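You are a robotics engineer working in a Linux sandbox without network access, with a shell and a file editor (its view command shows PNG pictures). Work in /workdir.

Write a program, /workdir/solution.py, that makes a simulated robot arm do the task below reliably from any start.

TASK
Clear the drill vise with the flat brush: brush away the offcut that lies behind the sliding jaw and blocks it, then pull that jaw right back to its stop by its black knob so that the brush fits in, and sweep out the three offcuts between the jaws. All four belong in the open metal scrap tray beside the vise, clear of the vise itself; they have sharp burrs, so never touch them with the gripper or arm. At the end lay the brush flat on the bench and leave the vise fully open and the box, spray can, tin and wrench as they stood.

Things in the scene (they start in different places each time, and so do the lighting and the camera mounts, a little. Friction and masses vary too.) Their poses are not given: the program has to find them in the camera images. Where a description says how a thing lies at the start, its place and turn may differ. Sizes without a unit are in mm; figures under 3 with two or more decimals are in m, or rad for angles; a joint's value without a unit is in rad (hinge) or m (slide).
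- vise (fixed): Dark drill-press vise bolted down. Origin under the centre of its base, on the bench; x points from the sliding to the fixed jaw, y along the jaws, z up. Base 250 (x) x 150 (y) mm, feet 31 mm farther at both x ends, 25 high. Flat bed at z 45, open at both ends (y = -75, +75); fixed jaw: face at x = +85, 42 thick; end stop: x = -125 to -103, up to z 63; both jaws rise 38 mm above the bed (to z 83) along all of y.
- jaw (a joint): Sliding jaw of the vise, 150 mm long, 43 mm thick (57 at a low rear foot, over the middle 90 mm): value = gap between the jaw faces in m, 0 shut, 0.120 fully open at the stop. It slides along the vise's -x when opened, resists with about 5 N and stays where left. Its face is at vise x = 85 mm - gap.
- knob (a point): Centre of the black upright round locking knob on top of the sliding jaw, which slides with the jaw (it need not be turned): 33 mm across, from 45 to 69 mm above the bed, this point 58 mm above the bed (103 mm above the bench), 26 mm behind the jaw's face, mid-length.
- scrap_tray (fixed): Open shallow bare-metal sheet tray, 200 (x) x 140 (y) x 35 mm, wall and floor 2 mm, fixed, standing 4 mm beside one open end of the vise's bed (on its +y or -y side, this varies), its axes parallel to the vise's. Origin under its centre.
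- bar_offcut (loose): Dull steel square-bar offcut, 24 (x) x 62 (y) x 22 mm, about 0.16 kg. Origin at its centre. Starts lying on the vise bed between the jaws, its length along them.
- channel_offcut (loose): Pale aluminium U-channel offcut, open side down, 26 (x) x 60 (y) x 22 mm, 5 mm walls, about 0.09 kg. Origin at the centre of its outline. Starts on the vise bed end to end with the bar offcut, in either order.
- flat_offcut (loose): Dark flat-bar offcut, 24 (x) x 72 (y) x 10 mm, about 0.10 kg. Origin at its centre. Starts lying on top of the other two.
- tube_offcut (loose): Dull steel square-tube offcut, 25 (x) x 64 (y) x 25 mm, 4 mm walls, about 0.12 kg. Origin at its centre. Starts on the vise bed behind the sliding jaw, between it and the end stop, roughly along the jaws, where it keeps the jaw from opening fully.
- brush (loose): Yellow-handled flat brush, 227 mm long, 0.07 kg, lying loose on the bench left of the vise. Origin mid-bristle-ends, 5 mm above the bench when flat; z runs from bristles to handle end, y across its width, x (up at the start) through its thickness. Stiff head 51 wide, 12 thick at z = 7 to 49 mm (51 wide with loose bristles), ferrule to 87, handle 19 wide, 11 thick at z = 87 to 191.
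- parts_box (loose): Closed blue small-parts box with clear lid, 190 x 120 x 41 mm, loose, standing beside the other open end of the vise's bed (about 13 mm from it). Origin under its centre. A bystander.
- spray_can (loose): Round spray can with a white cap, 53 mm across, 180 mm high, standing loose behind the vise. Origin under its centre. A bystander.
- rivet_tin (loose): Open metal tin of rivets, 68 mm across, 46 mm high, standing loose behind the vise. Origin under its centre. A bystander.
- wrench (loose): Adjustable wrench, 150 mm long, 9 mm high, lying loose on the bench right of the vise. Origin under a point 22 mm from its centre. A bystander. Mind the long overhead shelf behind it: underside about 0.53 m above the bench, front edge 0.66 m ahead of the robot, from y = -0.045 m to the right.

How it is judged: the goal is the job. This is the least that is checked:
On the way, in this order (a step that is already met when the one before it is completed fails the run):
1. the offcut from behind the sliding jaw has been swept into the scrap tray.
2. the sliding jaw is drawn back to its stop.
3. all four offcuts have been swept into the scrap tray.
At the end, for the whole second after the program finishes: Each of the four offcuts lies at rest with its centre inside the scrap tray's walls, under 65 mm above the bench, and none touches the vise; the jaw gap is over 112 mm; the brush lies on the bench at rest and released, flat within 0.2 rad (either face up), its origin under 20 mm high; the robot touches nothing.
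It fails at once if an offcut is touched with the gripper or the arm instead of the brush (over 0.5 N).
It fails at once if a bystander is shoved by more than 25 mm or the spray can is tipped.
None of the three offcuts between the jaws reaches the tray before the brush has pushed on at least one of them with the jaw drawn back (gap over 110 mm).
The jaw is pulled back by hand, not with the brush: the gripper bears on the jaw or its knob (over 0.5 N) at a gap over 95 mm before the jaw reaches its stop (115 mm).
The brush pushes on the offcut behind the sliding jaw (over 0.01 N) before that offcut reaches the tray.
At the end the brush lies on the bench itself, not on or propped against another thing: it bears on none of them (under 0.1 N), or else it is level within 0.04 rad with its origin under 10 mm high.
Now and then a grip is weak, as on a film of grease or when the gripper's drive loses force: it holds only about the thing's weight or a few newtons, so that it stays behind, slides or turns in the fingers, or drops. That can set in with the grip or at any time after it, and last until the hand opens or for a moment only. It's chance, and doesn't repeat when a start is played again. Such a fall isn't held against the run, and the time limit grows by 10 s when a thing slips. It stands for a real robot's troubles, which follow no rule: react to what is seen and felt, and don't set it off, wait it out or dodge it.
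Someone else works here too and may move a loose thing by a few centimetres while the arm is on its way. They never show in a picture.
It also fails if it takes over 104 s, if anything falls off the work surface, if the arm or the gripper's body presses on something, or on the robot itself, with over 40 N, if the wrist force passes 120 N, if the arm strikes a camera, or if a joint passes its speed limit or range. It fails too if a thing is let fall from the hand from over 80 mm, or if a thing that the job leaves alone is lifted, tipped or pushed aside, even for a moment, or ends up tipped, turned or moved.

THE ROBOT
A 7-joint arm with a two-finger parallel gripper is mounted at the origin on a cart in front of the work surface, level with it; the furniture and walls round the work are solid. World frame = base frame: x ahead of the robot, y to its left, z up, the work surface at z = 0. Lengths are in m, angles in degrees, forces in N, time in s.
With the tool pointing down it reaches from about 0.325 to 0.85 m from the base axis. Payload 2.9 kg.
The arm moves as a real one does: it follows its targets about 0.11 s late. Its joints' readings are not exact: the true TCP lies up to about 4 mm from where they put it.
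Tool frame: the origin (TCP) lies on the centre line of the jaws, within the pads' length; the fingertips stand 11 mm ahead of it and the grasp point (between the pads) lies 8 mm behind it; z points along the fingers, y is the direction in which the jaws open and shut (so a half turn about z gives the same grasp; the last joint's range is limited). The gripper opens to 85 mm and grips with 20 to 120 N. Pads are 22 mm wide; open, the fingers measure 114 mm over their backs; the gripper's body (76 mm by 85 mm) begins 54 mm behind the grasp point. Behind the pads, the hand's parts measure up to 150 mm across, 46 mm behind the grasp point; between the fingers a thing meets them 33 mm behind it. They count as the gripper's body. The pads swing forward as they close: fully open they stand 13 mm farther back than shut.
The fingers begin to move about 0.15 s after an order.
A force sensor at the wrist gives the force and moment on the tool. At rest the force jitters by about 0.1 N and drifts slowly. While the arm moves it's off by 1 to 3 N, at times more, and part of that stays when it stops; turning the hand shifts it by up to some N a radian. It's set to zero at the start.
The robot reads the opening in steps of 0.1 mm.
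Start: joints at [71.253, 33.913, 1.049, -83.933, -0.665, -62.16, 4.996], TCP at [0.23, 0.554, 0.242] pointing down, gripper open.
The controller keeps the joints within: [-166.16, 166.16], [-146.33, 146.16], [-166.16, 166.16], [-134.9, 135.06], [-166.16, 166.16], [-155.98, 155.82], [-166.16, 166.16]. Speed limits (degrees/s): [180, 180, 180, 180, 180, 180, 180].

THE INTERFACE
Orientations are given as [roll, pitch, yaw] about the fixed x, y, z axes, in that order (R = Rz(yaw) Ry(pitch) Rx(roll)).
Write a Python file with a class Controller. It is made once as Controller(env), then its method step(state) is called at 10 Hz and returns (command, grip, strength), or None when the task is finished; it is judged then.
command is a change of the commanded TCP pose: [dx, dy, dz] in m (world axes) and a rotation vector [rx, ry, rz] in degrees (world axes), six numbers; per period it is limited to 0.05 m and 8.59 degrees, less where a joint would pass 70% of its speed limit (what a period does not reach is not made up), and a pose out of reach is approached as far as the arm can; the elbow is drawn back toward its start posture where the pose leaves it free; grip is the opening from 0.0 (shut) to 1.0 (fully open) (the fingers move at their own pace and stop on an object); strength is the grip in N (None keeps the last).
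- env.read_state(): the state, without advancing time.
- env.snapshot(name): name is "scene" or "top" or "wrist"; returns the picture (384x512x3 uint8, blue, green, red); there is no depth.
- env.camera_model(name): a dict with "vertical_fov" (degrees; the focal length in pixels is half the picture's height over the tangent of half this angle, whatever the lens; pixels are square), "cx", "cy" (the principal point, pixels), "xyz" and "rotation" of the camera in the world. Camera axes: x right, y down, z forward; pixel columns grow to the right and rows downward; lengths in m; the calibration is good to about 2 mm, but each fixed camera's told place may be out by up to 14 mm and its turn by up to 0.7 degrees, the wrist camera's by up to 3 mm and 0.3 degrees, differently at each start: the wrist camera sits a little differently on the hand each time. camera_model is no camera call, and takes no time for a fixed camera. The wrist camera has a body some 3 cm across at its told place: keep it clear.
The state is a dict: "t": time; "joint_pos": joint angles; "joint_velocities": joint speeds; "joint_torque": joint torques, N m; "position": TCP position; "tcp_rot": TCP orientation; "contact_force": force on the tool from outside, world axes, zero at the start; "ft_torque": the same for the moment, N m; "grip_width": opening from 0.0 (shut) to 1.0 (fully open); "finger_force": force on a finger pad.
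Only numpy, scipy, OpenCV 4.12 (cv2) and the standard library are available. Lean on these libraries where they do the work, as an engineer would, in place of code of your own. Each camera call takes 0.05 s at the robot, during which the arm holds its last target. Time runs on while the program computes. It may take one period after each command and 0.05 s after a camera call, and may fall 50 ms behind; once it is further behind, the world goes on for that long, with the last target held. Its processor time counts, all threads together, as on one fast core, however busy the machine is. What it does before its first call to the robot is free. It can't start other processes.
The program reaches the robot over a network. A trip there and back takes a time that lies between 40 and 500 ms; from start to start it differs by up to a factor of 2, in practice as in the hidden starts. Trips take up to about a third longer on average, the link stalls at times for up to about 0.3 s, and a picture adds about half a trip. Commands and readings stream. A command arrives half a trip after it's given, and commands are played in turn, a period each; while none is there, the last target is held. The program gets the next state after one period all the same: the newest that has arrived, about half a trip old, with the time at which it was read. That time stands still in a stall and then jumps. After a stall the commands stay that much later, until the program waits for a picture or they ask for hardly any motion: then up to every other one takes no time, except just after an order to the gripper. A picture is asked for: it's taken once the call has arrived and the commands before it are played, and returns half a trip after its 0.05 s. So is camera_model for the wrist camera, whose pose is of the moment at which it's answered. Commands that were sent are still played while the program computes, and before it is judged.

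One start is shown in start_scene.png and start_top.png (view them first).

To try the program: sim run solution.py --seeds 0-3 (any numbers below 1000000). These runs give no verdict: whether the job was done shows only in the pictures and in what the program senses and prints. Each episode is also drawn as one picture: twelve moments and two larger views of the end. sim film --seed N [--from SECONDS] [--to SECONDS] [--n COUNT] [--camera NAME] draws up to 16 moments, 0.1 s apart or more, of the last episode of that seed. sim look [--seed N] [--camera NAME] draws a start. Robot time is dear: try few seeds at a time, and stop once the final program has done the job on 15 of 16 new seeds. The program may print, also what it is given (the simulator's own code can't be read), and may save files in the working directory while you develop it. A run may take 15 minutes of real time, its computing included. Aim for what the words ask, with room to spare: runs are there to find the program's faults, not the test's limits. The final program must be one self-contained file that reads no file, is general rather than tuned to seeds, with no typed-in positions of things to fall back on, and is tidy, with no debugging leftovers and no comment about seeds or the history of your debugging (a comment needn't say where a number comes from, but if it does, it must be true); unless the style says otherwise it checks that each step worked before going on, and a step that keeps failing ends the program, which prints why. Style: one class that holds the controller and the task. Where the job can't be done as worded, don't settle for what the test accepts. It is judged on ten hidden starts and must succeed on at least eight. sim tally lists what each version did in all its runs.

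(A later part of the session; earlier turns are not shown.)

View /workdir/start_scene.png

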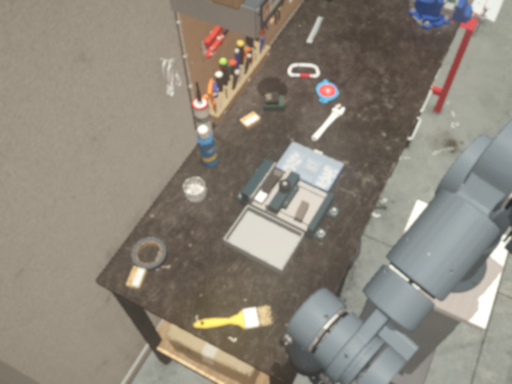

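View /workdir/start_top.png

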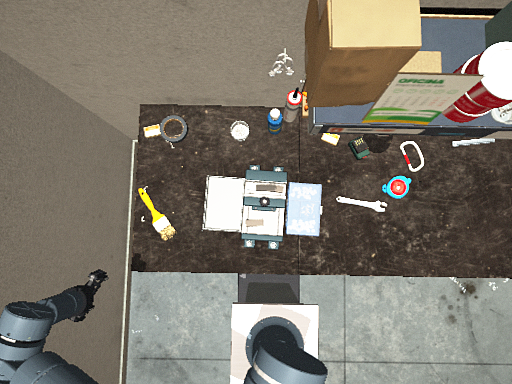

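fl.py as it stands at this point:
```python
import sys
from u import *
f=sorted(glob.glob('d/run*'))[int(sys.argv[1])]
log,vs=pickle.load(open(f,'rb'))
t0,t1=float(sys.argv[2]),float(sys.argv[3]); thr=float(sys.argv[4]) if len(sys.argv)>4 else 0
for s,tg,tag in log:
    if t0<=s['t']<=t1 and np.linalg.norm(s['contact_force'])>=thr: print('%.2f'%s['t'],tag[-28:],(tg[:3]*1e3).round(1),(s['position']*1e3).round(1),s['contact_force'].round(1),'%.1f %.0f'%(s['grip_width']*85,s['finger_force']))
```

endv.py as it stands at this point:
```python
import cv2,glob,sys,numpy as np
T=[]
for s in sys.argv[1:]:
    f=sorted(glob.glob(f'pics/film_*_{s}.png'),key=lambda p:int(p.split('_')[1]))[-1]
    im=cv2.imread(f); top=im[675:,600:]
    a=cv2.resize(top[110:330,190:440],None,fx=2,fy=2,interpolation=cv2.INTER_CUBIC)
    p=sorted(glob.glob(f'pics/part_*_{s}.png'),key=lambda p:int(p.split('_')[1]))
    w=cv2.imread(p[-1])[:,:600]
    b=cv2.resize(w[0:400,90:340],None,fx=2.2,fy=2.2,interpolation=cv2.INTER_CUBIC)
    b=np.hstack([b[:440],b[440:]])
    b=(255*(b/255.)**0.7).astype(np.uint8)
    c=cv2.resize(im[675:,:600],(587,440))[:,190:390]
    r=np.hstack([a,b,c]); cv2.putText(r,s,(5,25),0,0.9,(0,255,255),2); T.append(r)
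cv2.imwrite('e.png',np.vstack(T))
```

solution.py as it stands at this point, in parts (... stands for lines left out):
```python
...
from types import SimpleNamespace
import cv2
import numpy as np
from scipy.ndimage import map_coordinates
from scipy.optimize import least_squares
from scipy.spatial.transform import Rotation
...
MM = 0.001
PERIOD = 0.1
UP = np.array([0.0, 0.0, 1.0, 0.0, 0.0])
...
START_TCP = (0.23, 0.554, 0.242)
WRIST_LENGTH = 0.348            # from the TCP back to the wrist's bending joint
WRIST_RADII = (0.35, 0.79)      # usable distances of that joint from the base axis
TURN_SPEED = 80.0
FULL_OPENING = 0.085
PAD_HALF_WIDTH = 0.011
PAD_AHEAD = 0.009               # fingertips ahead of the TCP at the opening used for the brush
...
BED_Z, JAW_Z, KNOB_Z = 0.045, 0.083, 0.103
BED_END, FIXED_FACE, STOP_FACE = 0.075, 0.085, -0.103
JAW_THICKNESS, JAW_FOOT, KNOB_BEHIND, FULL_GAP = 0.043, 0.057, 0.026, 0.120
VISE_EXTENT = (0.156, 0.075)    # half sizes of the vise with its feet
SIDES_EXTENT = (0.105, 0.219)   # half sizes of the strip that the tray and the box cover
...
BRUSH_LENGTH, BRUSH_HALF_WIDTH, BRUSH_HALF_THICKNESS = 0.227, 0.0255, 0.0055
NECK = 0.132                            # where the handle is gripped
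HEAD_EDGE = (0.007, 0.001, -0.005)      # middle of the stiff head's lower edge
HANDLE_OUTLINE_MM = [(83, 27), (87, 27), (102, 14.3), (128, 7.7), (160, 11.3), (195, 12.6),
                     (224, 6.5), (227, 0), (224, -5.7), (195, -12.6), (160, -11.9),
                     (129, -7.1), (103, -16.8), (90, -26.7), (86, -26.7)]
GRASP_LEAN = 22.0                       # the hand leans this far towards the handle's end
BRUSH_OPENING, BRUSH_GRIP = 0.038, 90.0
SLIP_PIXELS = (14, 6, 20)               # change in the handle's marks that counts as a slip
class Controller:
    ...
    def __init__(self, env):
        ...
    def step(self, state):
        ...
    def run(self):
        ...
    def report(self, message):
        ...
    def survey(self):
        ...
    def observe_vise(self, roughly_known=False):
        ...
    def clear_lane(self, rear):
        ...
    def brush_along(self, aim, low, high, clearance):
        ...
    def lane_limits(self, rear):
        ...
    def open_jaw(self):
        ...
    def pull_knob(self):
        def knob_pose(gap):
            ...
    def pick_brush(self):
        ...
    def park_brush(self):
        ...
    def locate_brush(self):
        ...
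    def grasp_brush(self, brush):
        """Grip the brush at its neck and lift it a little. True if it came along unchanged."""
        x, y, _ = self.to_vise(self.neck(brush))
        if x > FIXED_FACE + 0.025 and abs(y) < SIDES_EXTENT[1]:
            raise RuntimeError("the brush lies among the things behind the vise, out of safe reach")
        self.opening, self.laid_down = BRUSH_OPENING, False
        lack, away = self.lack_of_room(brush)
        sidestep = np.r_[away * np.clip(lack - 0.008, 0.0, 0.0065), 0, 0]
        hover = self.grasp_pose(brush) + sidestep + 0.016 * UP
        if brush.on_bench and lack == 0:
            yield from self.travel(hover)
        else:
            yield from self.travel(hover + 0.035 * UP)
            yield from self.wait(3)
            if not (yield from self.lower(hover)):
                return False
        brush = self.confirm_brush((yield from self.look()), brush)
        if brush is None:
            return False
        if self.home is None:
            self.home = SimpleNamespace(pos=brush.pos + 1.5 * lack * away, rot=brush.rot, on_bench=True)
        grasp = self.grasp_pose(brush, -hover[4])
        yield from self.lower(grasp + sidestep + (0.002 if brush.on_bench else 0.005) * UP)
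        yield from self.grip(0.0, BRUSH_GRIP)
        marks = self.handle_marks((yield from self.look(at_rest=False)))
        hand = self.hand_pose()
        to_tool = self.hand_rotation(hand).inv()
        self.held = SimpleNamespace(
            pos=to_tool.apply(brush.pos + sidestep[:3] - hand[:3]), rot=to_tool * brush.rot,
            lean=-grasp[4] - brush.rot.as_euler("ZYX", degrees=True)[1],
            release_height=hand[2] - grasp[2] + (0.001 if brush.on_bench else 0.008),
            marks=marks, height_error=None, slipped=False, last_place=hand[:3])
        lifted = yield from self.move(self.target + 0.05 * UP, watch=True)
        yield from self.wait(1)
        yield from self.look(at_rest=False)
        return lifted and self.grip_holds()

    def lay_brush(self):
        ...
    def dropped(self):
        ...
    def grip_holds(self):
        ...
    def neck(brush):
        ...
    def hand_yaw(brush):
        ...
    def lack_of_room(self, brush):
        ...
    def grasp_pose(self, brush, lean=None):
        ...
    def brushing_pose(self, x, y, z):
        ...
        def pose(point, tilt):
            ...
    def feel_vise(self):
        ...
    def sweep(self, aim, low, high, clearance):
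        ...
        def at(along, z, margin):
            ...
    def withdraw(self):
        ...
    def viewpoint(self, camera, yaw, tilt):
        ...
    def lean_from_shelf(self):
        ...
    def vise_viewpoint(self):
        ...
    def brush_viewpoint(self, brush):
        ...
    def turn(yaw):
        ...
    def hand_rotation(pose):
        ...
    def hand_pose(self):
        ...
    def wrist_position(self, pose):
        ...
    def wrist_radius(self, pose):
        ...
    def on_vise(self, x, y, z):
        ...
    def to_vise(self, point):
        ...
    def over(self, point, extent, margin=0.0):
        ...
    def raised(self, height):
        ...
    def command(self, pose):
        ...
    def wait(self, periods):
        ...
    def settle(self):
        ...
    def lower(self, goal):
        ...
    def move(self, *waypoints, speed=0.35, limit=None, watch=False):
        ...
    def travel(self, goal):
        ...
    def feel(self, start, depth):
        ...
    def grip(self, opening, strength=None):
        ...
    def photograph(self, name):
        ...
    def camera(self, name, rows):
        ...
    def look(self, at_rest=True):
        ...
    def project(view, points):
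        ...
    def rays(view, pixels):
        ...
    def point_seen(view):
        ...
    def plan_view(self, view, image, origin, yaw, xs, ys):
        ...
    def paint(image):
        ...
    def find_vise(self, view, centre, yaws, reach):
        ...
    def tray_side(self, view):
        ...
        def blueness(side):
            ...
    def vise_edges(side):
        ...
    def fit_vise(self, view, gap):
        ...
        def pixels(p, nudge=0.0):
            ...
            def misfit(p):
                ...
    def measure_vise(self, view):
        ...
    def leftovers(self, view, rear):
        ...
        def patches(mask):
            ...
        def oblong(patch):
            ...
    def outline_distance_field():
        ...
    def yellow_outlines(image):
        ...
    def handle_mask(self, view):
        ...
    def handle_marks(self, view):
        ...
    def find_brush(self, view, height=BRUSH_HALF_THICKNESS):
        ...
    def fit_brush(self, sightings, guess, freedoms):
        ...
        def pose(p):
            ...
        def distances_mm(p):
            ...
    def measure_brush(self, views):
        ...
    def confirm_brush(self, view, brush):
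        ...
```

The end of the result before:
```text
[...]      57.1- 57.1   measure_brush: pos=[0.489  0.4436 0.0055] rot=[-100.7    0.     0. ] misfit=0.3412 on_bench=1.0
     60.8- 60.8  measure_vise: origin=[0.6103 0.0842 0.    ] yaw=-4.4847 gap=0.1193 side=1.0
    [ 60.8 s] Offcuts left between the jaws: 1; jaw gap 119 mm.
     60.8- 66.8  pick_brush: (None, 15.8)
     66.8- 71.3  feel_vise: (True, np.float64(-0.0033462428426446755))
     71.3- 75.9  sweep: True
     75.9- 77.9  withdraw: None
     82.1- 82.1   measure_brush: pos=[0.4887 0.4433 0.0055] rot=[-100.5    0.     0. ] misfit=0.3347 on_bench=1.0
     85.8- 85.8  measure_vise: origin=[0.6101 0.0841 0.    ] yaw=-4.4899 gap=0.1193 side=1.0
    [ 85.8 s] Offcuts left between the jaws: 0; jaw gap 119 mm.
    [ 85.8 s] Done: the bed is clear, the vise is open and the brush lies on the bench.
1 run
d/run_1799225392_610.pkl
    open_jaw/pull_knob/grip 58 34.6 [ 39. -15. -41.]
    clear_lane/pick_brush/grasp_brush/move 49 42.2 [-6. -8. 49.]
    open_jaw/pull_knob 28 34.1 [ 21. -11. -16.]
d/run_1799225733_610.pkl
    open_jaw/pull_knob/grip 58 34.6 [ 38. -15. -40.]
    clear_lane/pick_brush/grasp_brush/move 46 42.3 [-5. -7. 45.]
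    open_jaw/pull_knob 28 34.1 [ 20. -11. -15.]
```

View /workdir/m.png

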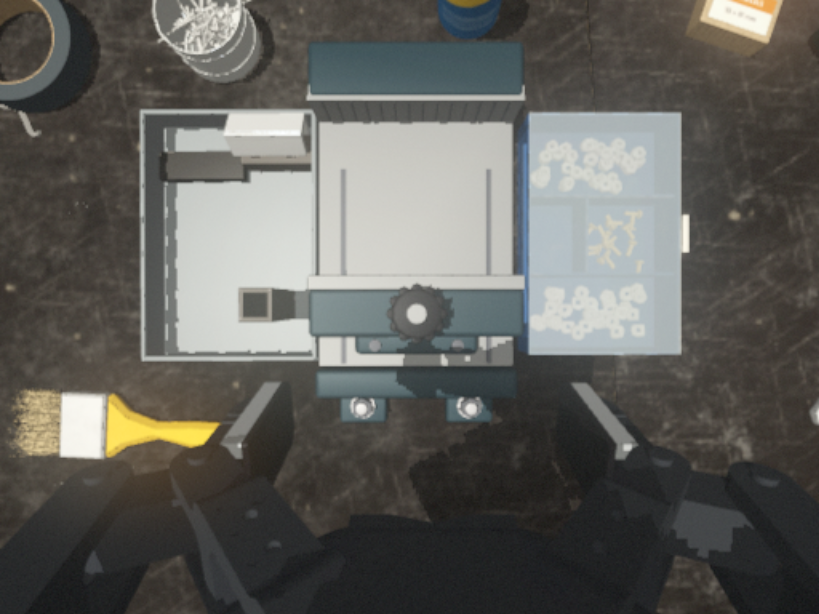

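```bash
cd /workdir && python3 fl.py -1 32.6 35.2; python3 fl.py -1 40.6 42.9
```

```text
32.66 open_jaw/pull_knob/move [586.5  86.2 104.1] [619.   83.  102.8] [ 6.1 -3.7 18.1] 31.8 35
32.73 open_jaw/pull_knob/move [579.1  86.8 104.3] [614.4  83.4 102.8] [ 6.6 -3.9 18.2] 31.8 35
32.86 open_jaw/pull_knob/move [571.7  87.4 104.5] [604.3  84.  102.8] [ 6.  -4.3 14.6] 31.8 35
32.95 open_jaw/pull_knob/move [564.2  88.  104.7] [597.1  84.5 102.8] [ 6.2 -4.6 13.4] 31.8 35
33.06 open_jaw/pull_knob/move [556.8  88.6 104.9] [588.8  85.1 102.9] [ 5.8 -5.7 11.4] 31.8 35
33.16 open_jaw/pull_knob/move [553.1  88.9 105. ] [581.1  85.6 102.9] [ 6.  -5.8  9.7] 31.8 35
33.25 open_jaw/pull_knob/move [552.4  88.9 105. ] [574.   86.1 102.9] [ 6.8 -5.2  8.4] 31.8 34
33.36 open_jaw/pull_knob/move [551.   89.1 105. ] [565.7  86.6 102.9] [ 5.9 -6.4  6.7] 31.8 34
33.45 open_jaw/pull_knob/move [549.6  89.2 105. ] [559.   87.1 102.9] [ 4.9 -6.3  5.4] 31.8 34
33.56 open_jaw/pull_knob/move [548.2  89.3 105. ] [554.9  87.4 102.9] [ 4.  -6.7  4.2] 31.8 34
33.65 open_jaw/pull_knob/move [546.7  89.4 105. ] [554.1  87.4 102.9] [ 5.3 -6.4  4.5] 31.8 34
33.76 open_jaw/pull_knob/move [545.3  89.5 105. ] [553.   87.5 102.9] [ 4.8 -6.4  6.7] 31.8 34
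33.86 open_jaw/pull_knob/move [543.9  89.6 105. ] [551.9  87.6 102.9] [ 5.1 -6.3  8.9] 31.8 34
33.96 open_jaw/pull_knob/move [543.2  89.7 105. ] [550.6  87.6 102.9] [ 5.  -6.7  8.4] 31.8 34
34.02 open_jaw/pull_knob [543.2  89.7 105. ] [549.9  87.7 103. ] [13.1 -9.7 -7.4] 31.8 33
34.14 open_jaw/pull_knob [543.2  89.7 105. ] [549.8  87.7 103. ] [ 20.5 -11.3 -14.6] 31.8 32
34.26 open_jaw/pull_knob/grip [543.2  89.7 105. ] [549.8  87.7 103.1] [ 27.4 -13.3 -22.7] 31.8 32
34.35 open_jaw/pull_knob/grip [543.2  89.7 105. ] [549.8  87.7 103.1] [ 31.5 -14.6 -29. ] 31.8 33
34.46 open_jaw/pull_knob/grip [543.2  89.7 105. ] [549.7  87.7 103.2] [ 35.2 -15.  -34.9] 31.8 33
34.56 open_jaw/pull_knob/grip [543.2  89.7 105. ] [549.7  87.7 103.2] [ 38.5 -15.4 -39.9] 31.7 34
34.66 open_jaw/pull_knob/grip [543.2  89.7 105. ] [545.6  88.  102.5] [ 1.9  0.3 -0.3] 36.5 0
34.75 open_jaw/pull_knob/grip [543.2  89.7 105. ] [545.8  90.8 102.3] [3.5 0.4 0.6] 49.8 0
34.86 open_jaw/move [543.2  89.7 108.6] [545.3  90.4 102.7] [2.5 0.4 0.5] 60.0 0
34.95 open_jaw/move [543.2  89.7 119.4] [544.6  89.9 103.4] [ 0.8 -0.6  0. ] 60.0 0
35.06 open_jaw/move [542.4  89.6 140.3] [543.3  89.7 104.3] [-0.2 -0.6 -0. ] 60.0 0
35.16 open_jaw/move [540.1  89.4 166.7] [542.7  89.5 104.8] [ 0.1 -0.2 -0.3] 60.0 0
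40.62 /pick_brush/grasp_brush/move [464.1 314.9  18.7] [464.3 315.2  28.7] [ 0.3 -0.9 -0.1] 37.9 0
40.73 /pick_brush/grasp_brush/move [464.4 315.   15.9] [464.6 315.4  28. ] [-0.2 -0.4  0.3] 38.1 0
40.83 /pick_brush/grasp_brush/move [464.6 315.   14.5] [466.3 315.9  27.5] [-0.2 -0.7  0.1] 37.9 0
40.92 _lane/pick_brush/grasp_brush [464.6 315.   14.5] [467.4 316.2  25.4] [-0.1 -0.2  0.6] 38.1 0
41.02 _lane/pick_brush/grasp_brush [464.6 315.   14.5] [466.3 315.7  20.5] [-0.3 -0.3 -0. ] 37.9 0
41.12 _lane/pick_brush/grasp_brush [464.6 315.   14.5] [465.  315.1  16.4] [ 0.  -0.8 -0.7] 37.9 0
41.23 /pick_brush/grasp_brush/grip [464.6 315.   14.5] [464.7 314.9  14.7] [-0.3 -0.6 -0.4] 38.1 0
41.31 /pick_brush/grasp_brush/grip [464.6 315.   14.5] [464.8 315.   14.6] [-0.1 -0.8  0.2] 37.9 0
41.42 /pick_brush/grasp_brush/grip [464.6 315.   14.5] [464.3 314.9  14. ] [-0.2 -0.9 -0.4] 37.9 0
41.52 /pick_brush/grasp_brush/grip [464.6 315.   14.5] [464.1 314.8  13.6] [-0.1 -0.6 -0.3] 38.1 0
41.62 /pick_brush/grasp_brush/grip [464.6 315.   14.5] [463.9 314.7  13.2] [-0.3 -0.7  0.3] 27.2 0
41.71 /pick_brush/grasp_brush/grip [464.6 315.   14.5] [464.5 314.7  13.7] [-3.  -2.7 14.2] 16.0 87
41.83 /pick_brush/grasp_brush/move [464.6 315.   17.2] [464.7 314.6  13.7] [-1.3 -4.8 24.1] 15.8 92
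42.21 /pick_brush/grasp_brush/move [464.6 315.   25.6] [464.7 314.6  13.6] [-5.4 -7.1 45. ] 16.0 95
42.32 /pick_brush/grasp_brush/move [464.6 315.   39.5] [464.7 314.6  13.6] [-5.5 -7.2 45.1] 16.0 95
42.42 /pick_brush/grasp_brush/move [464.6 315.   53.4] [464.7 314.6  13.6] [-3.  -2.8 26. ] 15.8 92
42.50 /pick_brush/grasp_brush/move [464.6 315.   61.7] [464.4 314.   14.2] [-0.4 -0.3 -1.3] 15.8 88
42.62 /pick_brush/grasp_brush/move [464.6 315.   64.5] [465.5 313.   23.7] [ 1.4 -0.8 -1.7] 15.8 88
42.71 _lane/pick_brush/grasp_brush [464.6 315.   64.5] [464.3 313.1  38.9] [ 0.6 -1.4 -0.5] 15.8 88
42.79 clear_lane/feel_vise/move [464.6 315.   67.6] [464.9 313.4  53. ] [ 0.9 -1.4 -0.8] 15.8 88
```

```bash
cd /workdir && python3 - <<'E'
s=open('solution.py').read()
a='''        yield from self.grip(0.0, BRUSH_GRIP)
'''
b=a+'''        if self.state["contact_force"][2] > 10:     # the closing fingertips have met the bench
            yield self.command(self.target + 0.0015 * UP)
'''
assert s.count(a)==1
open('solution.py','w').write(s.replace(a,b))
E
sed -n 78,180p solution.py; grep -n "inspect\|self.home = \|lean_from" solution.py; awk 'length>120' solution.py
cat > endv.py <<'E'
import cv2,glob,sys,numpy as np
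T=[]
for s in sys.argv[1:]:
    f=sorted(glob.glob(f'pics/film_*_{s}.png'),key=lambda p:int(p.split('_')[1]))[-1]
    im=cv2.imread(f)
    w=cv2.resize(im[675:,:600][20:300,80:520],None,fx=2,fy=2,interpolation=cv2.INTER_CUBIC)
    w=(255*(w/255.)**0.7).astype(np.uint8)
    p=sorted(glob.glob(f'pics/part_*_{s}.png'),key=lambda p:int(p.split('_')[1]))
    b=cv2.resize(cv2.imread(p[-1])[:,:600],(747,560))
    r=np.hstack([w,b]); cv2.putText(r,s,(5,25),0,0.9,(0,255,255),2); T.append(r)
cv2.imwrite('e.png',np.vstack(T))
E
cat > batch.sh <<'E'
sim run solution.py --seeds $1 > out_$1.txt; grep -v drawn out_$1.txt
python3 - out_$1.txt <<'P'
import re,sys,subprocess
txt=open(sys.argv[1]).read(); seeds=[]
for m in re.finditer(r'seed (\d+): \D*([\d.]+) s',txt):
    t=float(m.group(2))-0.2
    subprocess.run(f'sim film --seed {m.group(1)} --from {t} --to {t+0.1} --n 1 --camera scene',shell=True,capture_output=True); seeds.append(m.group(1))
subprocess.run(['python3','endv.py']+seeds)
P
E
sh batch.sh 112-115
```

View /workdir/e.png

```text

    # ------------------------------------------------------------------ task

    def run(self):
        self.start = self.target = np.r_[START_TCP, self.hand_pose()[3:]]
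        try:
            yield from self.survey()
            yield from self.clear_lane(rear=True)
            yield from self.open_jaw()
            yield from self.clear_lane(rear=False)
            yield from self.open_jaw()      # in case the sweeping has nudged it
            self.report("Done: the bed is clear, the vise is open and the brush lies on the bench")
        except RuntimeError as reason:
            self.report(f"Stopped: {reason}")

    def report(self, message):
        print(f"[{self.state['t']:5.1f} s] {message}.")

    def survey(self):
        """Find the brush roughly and the vise exactly."""
        top = self.photograph("top")
        self.brush = self.find_brush(top)
        self.vise = self.find_vise(top, self.point_seen(top), np.arange(-32, 33, 4), reach=0.18)
        self.vise.side = self.tray_side(top)
        yield from self.observe_vise(roughly_known=True)

    def observe_vise(self, roughly_known=False):
        """Measure the vise's pose and gap with the wrist camera, and return the picture."""
        self.opening = FULL_OPENING
        for sideways in (0.0, 0.03, -0.02):
            yield from self.move(self.raised(0.17), self.vise_viewpoint() + (0, sideways, 0, 0, 0))
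            view = yield from self.look()
            if roughly_known:
                nearer = self.find_vise(view, self.vise.origin, self.vise.yaw + np.arange(-4.5, 5, 1.5), reach=0.045)
                self.vise.origin, self.vise.yaw = nearer.origin, nearer.yaw
            measured = self.measure_vise(view)
            if measured is not None:
                self.vise = measured
                return view
        raise RuntimeError("the vise's edges do not fit the wrist pictures")

    def clear_lane(self, rear):
        """Sweep the bed behind the sliding jaw, or between the jaws, put the brush down and check."""
        lane = "behind the sliding jaw" if rear else "between the jaws"
        low, high = self.lane_limits(rear)
        aims = [(low + high) / 2 if rear else high]
        for clearance in (0.003, 0.002):
            while aims:
                aim = max(aims)
                yield from self.brush_along(aim, low, high, clearance)
                aims = [x for x in aims if x < aim - BRUSH_HALF_WIDTH]
            yield from self.park_brush()
            aims = self.leftovers((yield from self.observe_vise()), rear)
            self.report(f"Offcuts left {lane}: {len(aims)}; jaw gap {self.vise.gap / MM:.0f} mm")
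            if not aims:
                return
        raise RuntimeError(f"the bed {lane} could not be cleared")

    def brush_along(self, aim, low, high, clearance):
        """Get one full stroke done, with a new grip whenever the brush slips."""
        for _ in range(4):
            if self.held is None:
                yield from self.pick_brush()
            ready = self.held.height_error is not None or (yield from self.feel_vise())
            swept = ready and (yield from self.sweep(aim, low, high, clearance))
            if self.over(self.target[:3], SIDES_EXTENT):
                yield from self.withdraw()
            if not self.grip_holds():
                self.report("The grip on the brush has given way; putting it down")
                yield from self.lay_brush()
            elif not swept:
                self.report("The stroke was cut short; trying again")
                self.held.height_error = None
            if swept:
                return

    def lane_limits(self, rear):
        """Range of vise x that is free for the brush."""
        face = FIXED_FACE - self.vise.gap
        return (STOP_FACE, face - JAW_FOOT) if rear else (face, FIXED_FACE)

    def open_jaw(self):
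        """Pull the sliding jaw to its stop by the knob."""
        pulls = 0
        while self.vise.gap < FULL_GAP - 0.003:
            if pulls == 4:
                raise RuntimeError(f"the jaw stays at a gap of {self.vise.gap / MM:.0f} mm")
            yield from self.pull_knob()
            yield from self.observe_vise()
            pulls += 1

    def pull_knob(self):
        def knob_pose(gap):
            knob = self.on_vise(FIXED_FACE - gap - KNOB_BEHIND, 0, KNOB_Z)
            return np.r_[knob, self.vise.yaw, self.lean_from_shelf()]

        self.opening = 0.06
        yield from self.move(knob_pose(self.vise.gap) + 0.035 * UP)
        if not (yield from self.move(knob_pose(self.vise.gap), speed=0.1, limit=15)):
            return
        yield from self.grip(0.0, 30)
        ease = 0.002 * UP       # the arm would otherwise bear down on the knob as it draws in
        if (yield from self.move(knob_pose(max(self.vise.gap, FULL_GAP - 0.004)) + ease, speed=0.08, limit=45)):
67:        self.home = None            # where the brush was first picked up
172:            return np.r_[knob, self.vise.yaw, self.lean_from_shelf()]
256:            self.home = SimpleNamespace(pos=brush.pos + 1.5 * lack * away, rot=brush.rot, on_bench=True)
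413:    def lean_from_shelf(self):
418:        tilt = self.lean_from_shelf()
seed 112: ran (65.42 s, 0.21 s of it while the program computed)
  peaks (forces smoothed over 0.04 s; joint_speed as a share of its limit): {'wrist_N': 33.06, 'joint_speed': 0.43}
  printed:
    [ 31.9 s] Offcuts left behind the sliding jaw: 0; jaw gap 40 mm.
    [ 64.0 s] Offcuts left between the jaws: 0; jaw gap 119 mm.
    [ 64.0 s] Done: the bed is clear, the vise is open and the brush lies on the bench.
seed 113: ran (65.68 s, 0.32 s of it while the program computed)
  peaks (forces smoothed over 0.04 s; joint_speed as a share of its limit): {'wrist_N': 35.13, 'joint_speed': 0.47}
  printed:
    [  9.9 s] The brush is not in the hand as needed; trying again.
    [ 34.3 s] Offcuts left behind the sliding jaw: 0; jaw gap 44 mm.
    [ 64.3 s] Offcuts left between the jaws: 0; jaw gap 119 mm.
    [ 64.3 s] Done: the bed is clear, the vise is open and the brush lies on the bench.
seed 114: ran (62.06 s, 0.17 s of it while the program computed)
  peaks (forces smoothed over 0.04 s; joint_speed as a share of its limit): {'wrist_N': 31.37, 'joint_speed': 0.46}
  printed:
    [ 29.5 s] Offcuts left behind the sliding jaw: 0; jaw gap 45 mm.
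    [ 60.7 s] Offcuts left between the jaws: 0; jaw gap 119 mm.
    [ 60.7 s] Done: the bed is clear, the vise is open and the brush lies on the bench.
seed 115: ran (75.26 s, 0.21 s of it while the program computed)
  peaks (forces smoothed over 0.04 s; joint_speed as a share of its limit): {'wrist_N': 57.6, 'joint_speed': 0.42}
  printed:
    [ 10.7 s] The brush is not in the hand as needed; trying again.
    [ 34.9 s] Offcuts left behind the sliding jaw: 0; jaw gap 39 mm.
    [ 46.7 s] The brush is not in the hand as needed; trying again.
    [ 47.2 s] The brush has been dropped; looking for it.
    [ 57.1 s] The stroke was cut short; trying again.
    [ 66.4 s] The grip on the brush has given way; putting it down.
    [ 73.9 s] Offcuts left between the jaws: 0; jaw gap 119 mm.
    [ 73.9 s] Done: the bed is clear, the vise is open and the brush lies on the bench.
4 run
```

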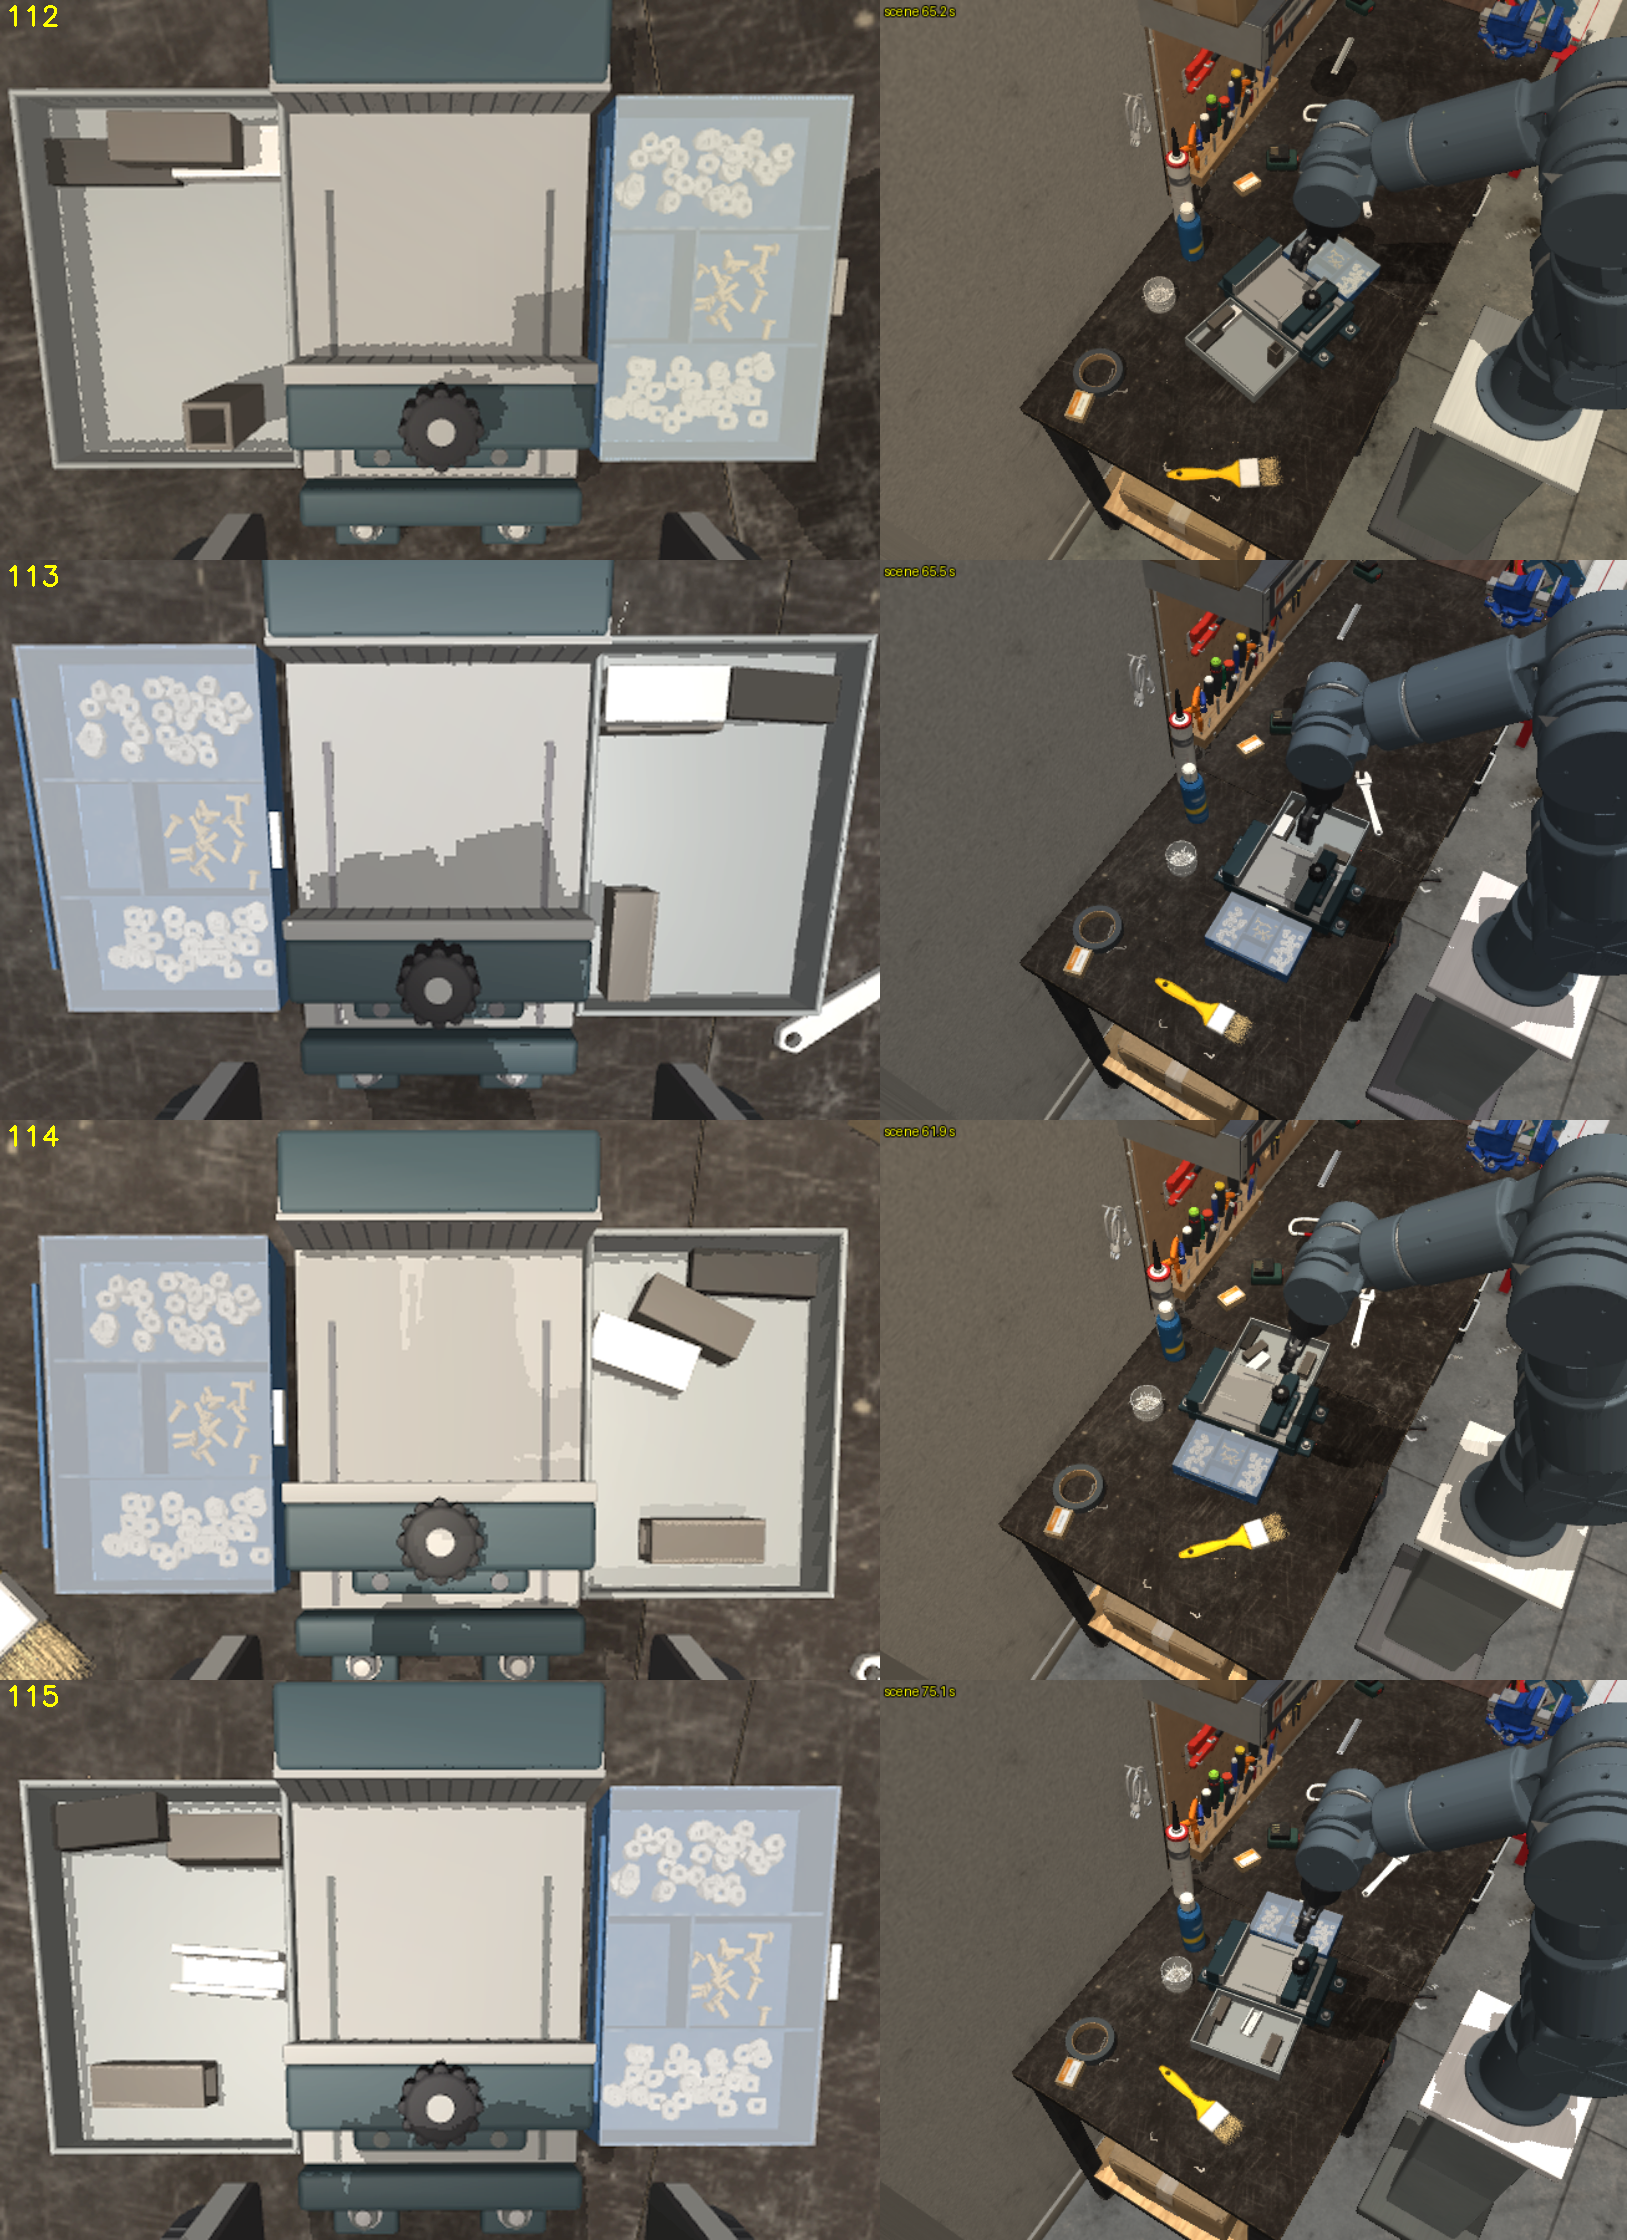

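```bash
cd /workdir && sim tally | tail -1; sim film --seed 115 --from 44.5 --to 48 --n 16 --camera wrist; sim film --seed 115 --from 53 --to 68 --n 16 --camera wrist
```

```text
version 24, solution.py as it stands: 4 runs, on seeds 112-115; peak wrist force 58 N, highest fall 22 mm, largest shift of a thing to be left alone 1 mm
picture: /workdir/pics/part_26_115.png
picture: /workdir/pics/part_27_115.png
```

View /workdir/pics/part_26_115.png

View /workdir/pics/part_27_115.png

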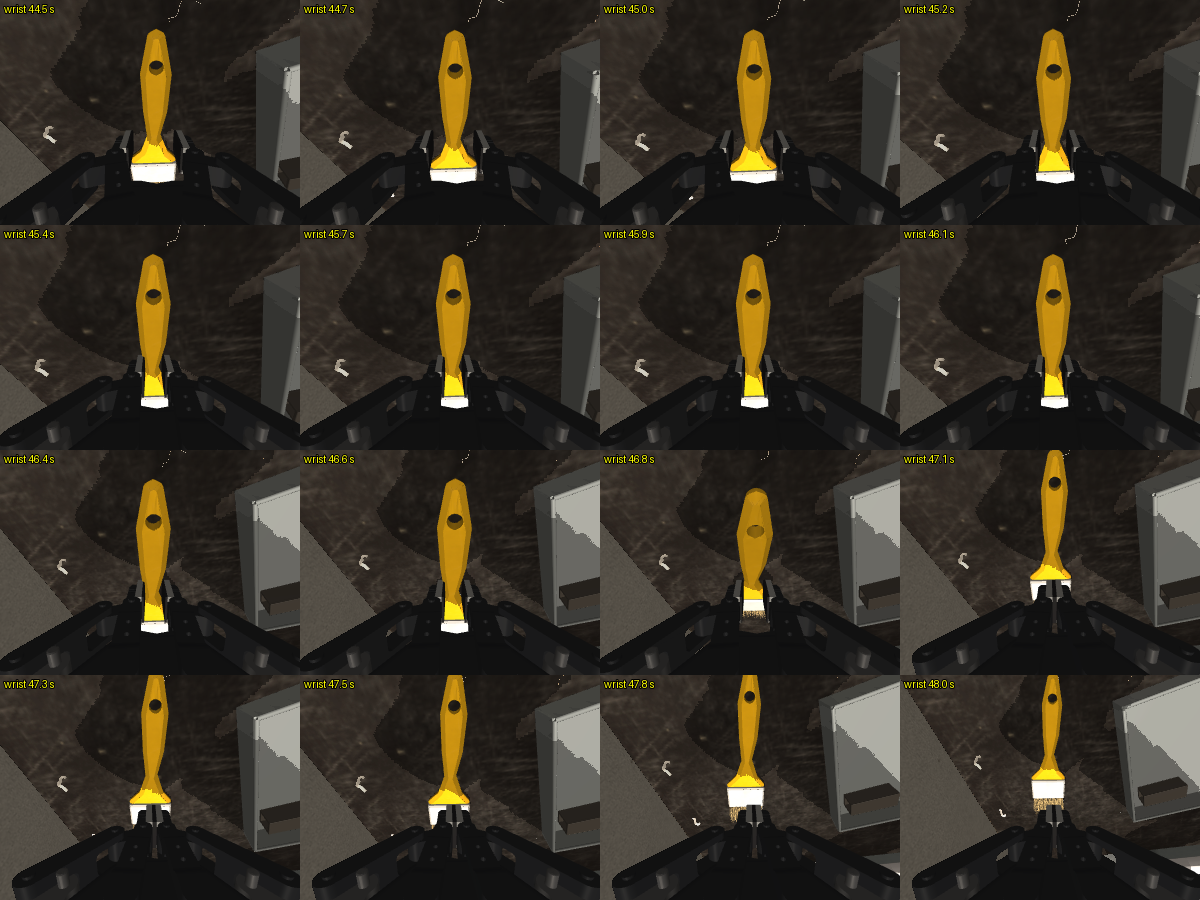

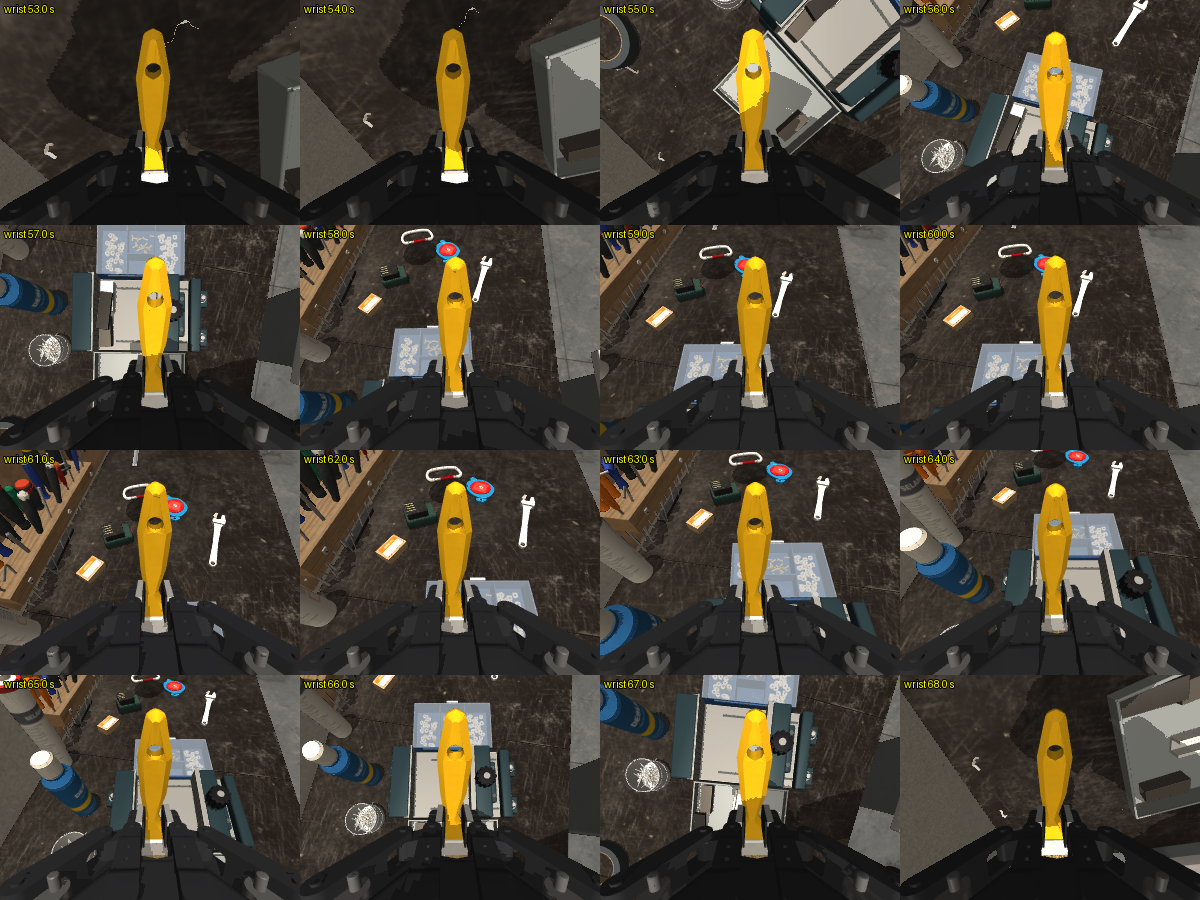

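```bash
cd /workdir && sh batch.sh 116-119
```

View /workdir/e.png

```text
seed 116: ran (78.58 s, 0.27 s of it while the program computed)
  peaks (forces smoothed over 0.04 s; joint_speed as a share of its limit): {'wrist_N': 50.65, 'joint_speed': 0.49}
  printed:
    [  9.5 s] The brush is not in the hand as needed; trying again.
    [ 14.0 s] The brush is not in the hand as needed; trying again.
    [ 18.6 s] The brush is not in the hand as needed; trying again.
    [ 42.4 s] Offcuts left behind the sliding jaw: 0; jaw gap 44 mm.
    [ 77.2 s] Offcuts left between the jaws: 0; jaw gap 120 mm.
    [ 77.2 s] Done: the bed is clear, the vise is open and the brush lies on the bench.
seed 117: ran (63.7 s, 0.2 s of it while the program computed)
  peaks (forces smoothed over 0.04 s; joint_speed as a share of its limit): {'wrist_N': 52.68, 'joint_speed': 0.45}; upsets: ['brush was moved 29 mm at 1.4 s']
  printed:
    [ 30.5 s] Offcuts left behind the sliding jaw: 0; jaw gap 44 mm.
    [ 62.3 s] Offcuts left between the jaws: 0; jaw gap 120 mm.
    [ 62.3 s] Done: the bed is clear, the vise is open and the brush lies on the bench.
seed 118: ran (68.59 s, 0.21 s of it while the program computed)
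  peaks (forces smoothed over 0.04 s; joint_speed as a share of its limit): {'wrist_N': 32.86, 'joint_speed': 0.42}; upsets: ['brush was moved 15 mm at 5.0 s']
  printed:
    [ 10.1 s] The brush is not in the hand as needed; trying again.
    [ 10.1 s] The brush has been dropped; looking for it.
    [ 36.9 s] Offcuts left behind the sliding jaw: 0; jaw gap 44 mm.
    [ 67.2 s] Offcuts left between the jaws: 0; jaw gap 120 mm.
    [ 67.2 s] Done: the bed is clear, the vise is open and the brush lies on the bench.
seed 119: ran (65.39 s, 0.24 s of it while the program computed)
  peaks (forces smoothed over 0.04 s; joint_speed as a share of its limit): {'wrist_N': 27.34, 'joint_speed': 0.47}; upsets: ['brush was moved 27 mm at 5.2 s']
  printed:
    [ 31.9 s] Offcuts left behind the sliding jaw: 0; jaw gap 46 mm.
    [ 64.0 s] Offcuts left between the jaws: 0; jaw gap 120 mm.
    [ 64.0 s] Done: the bed is clear, the vise is open and the brush lies on the bench.
4 run
```

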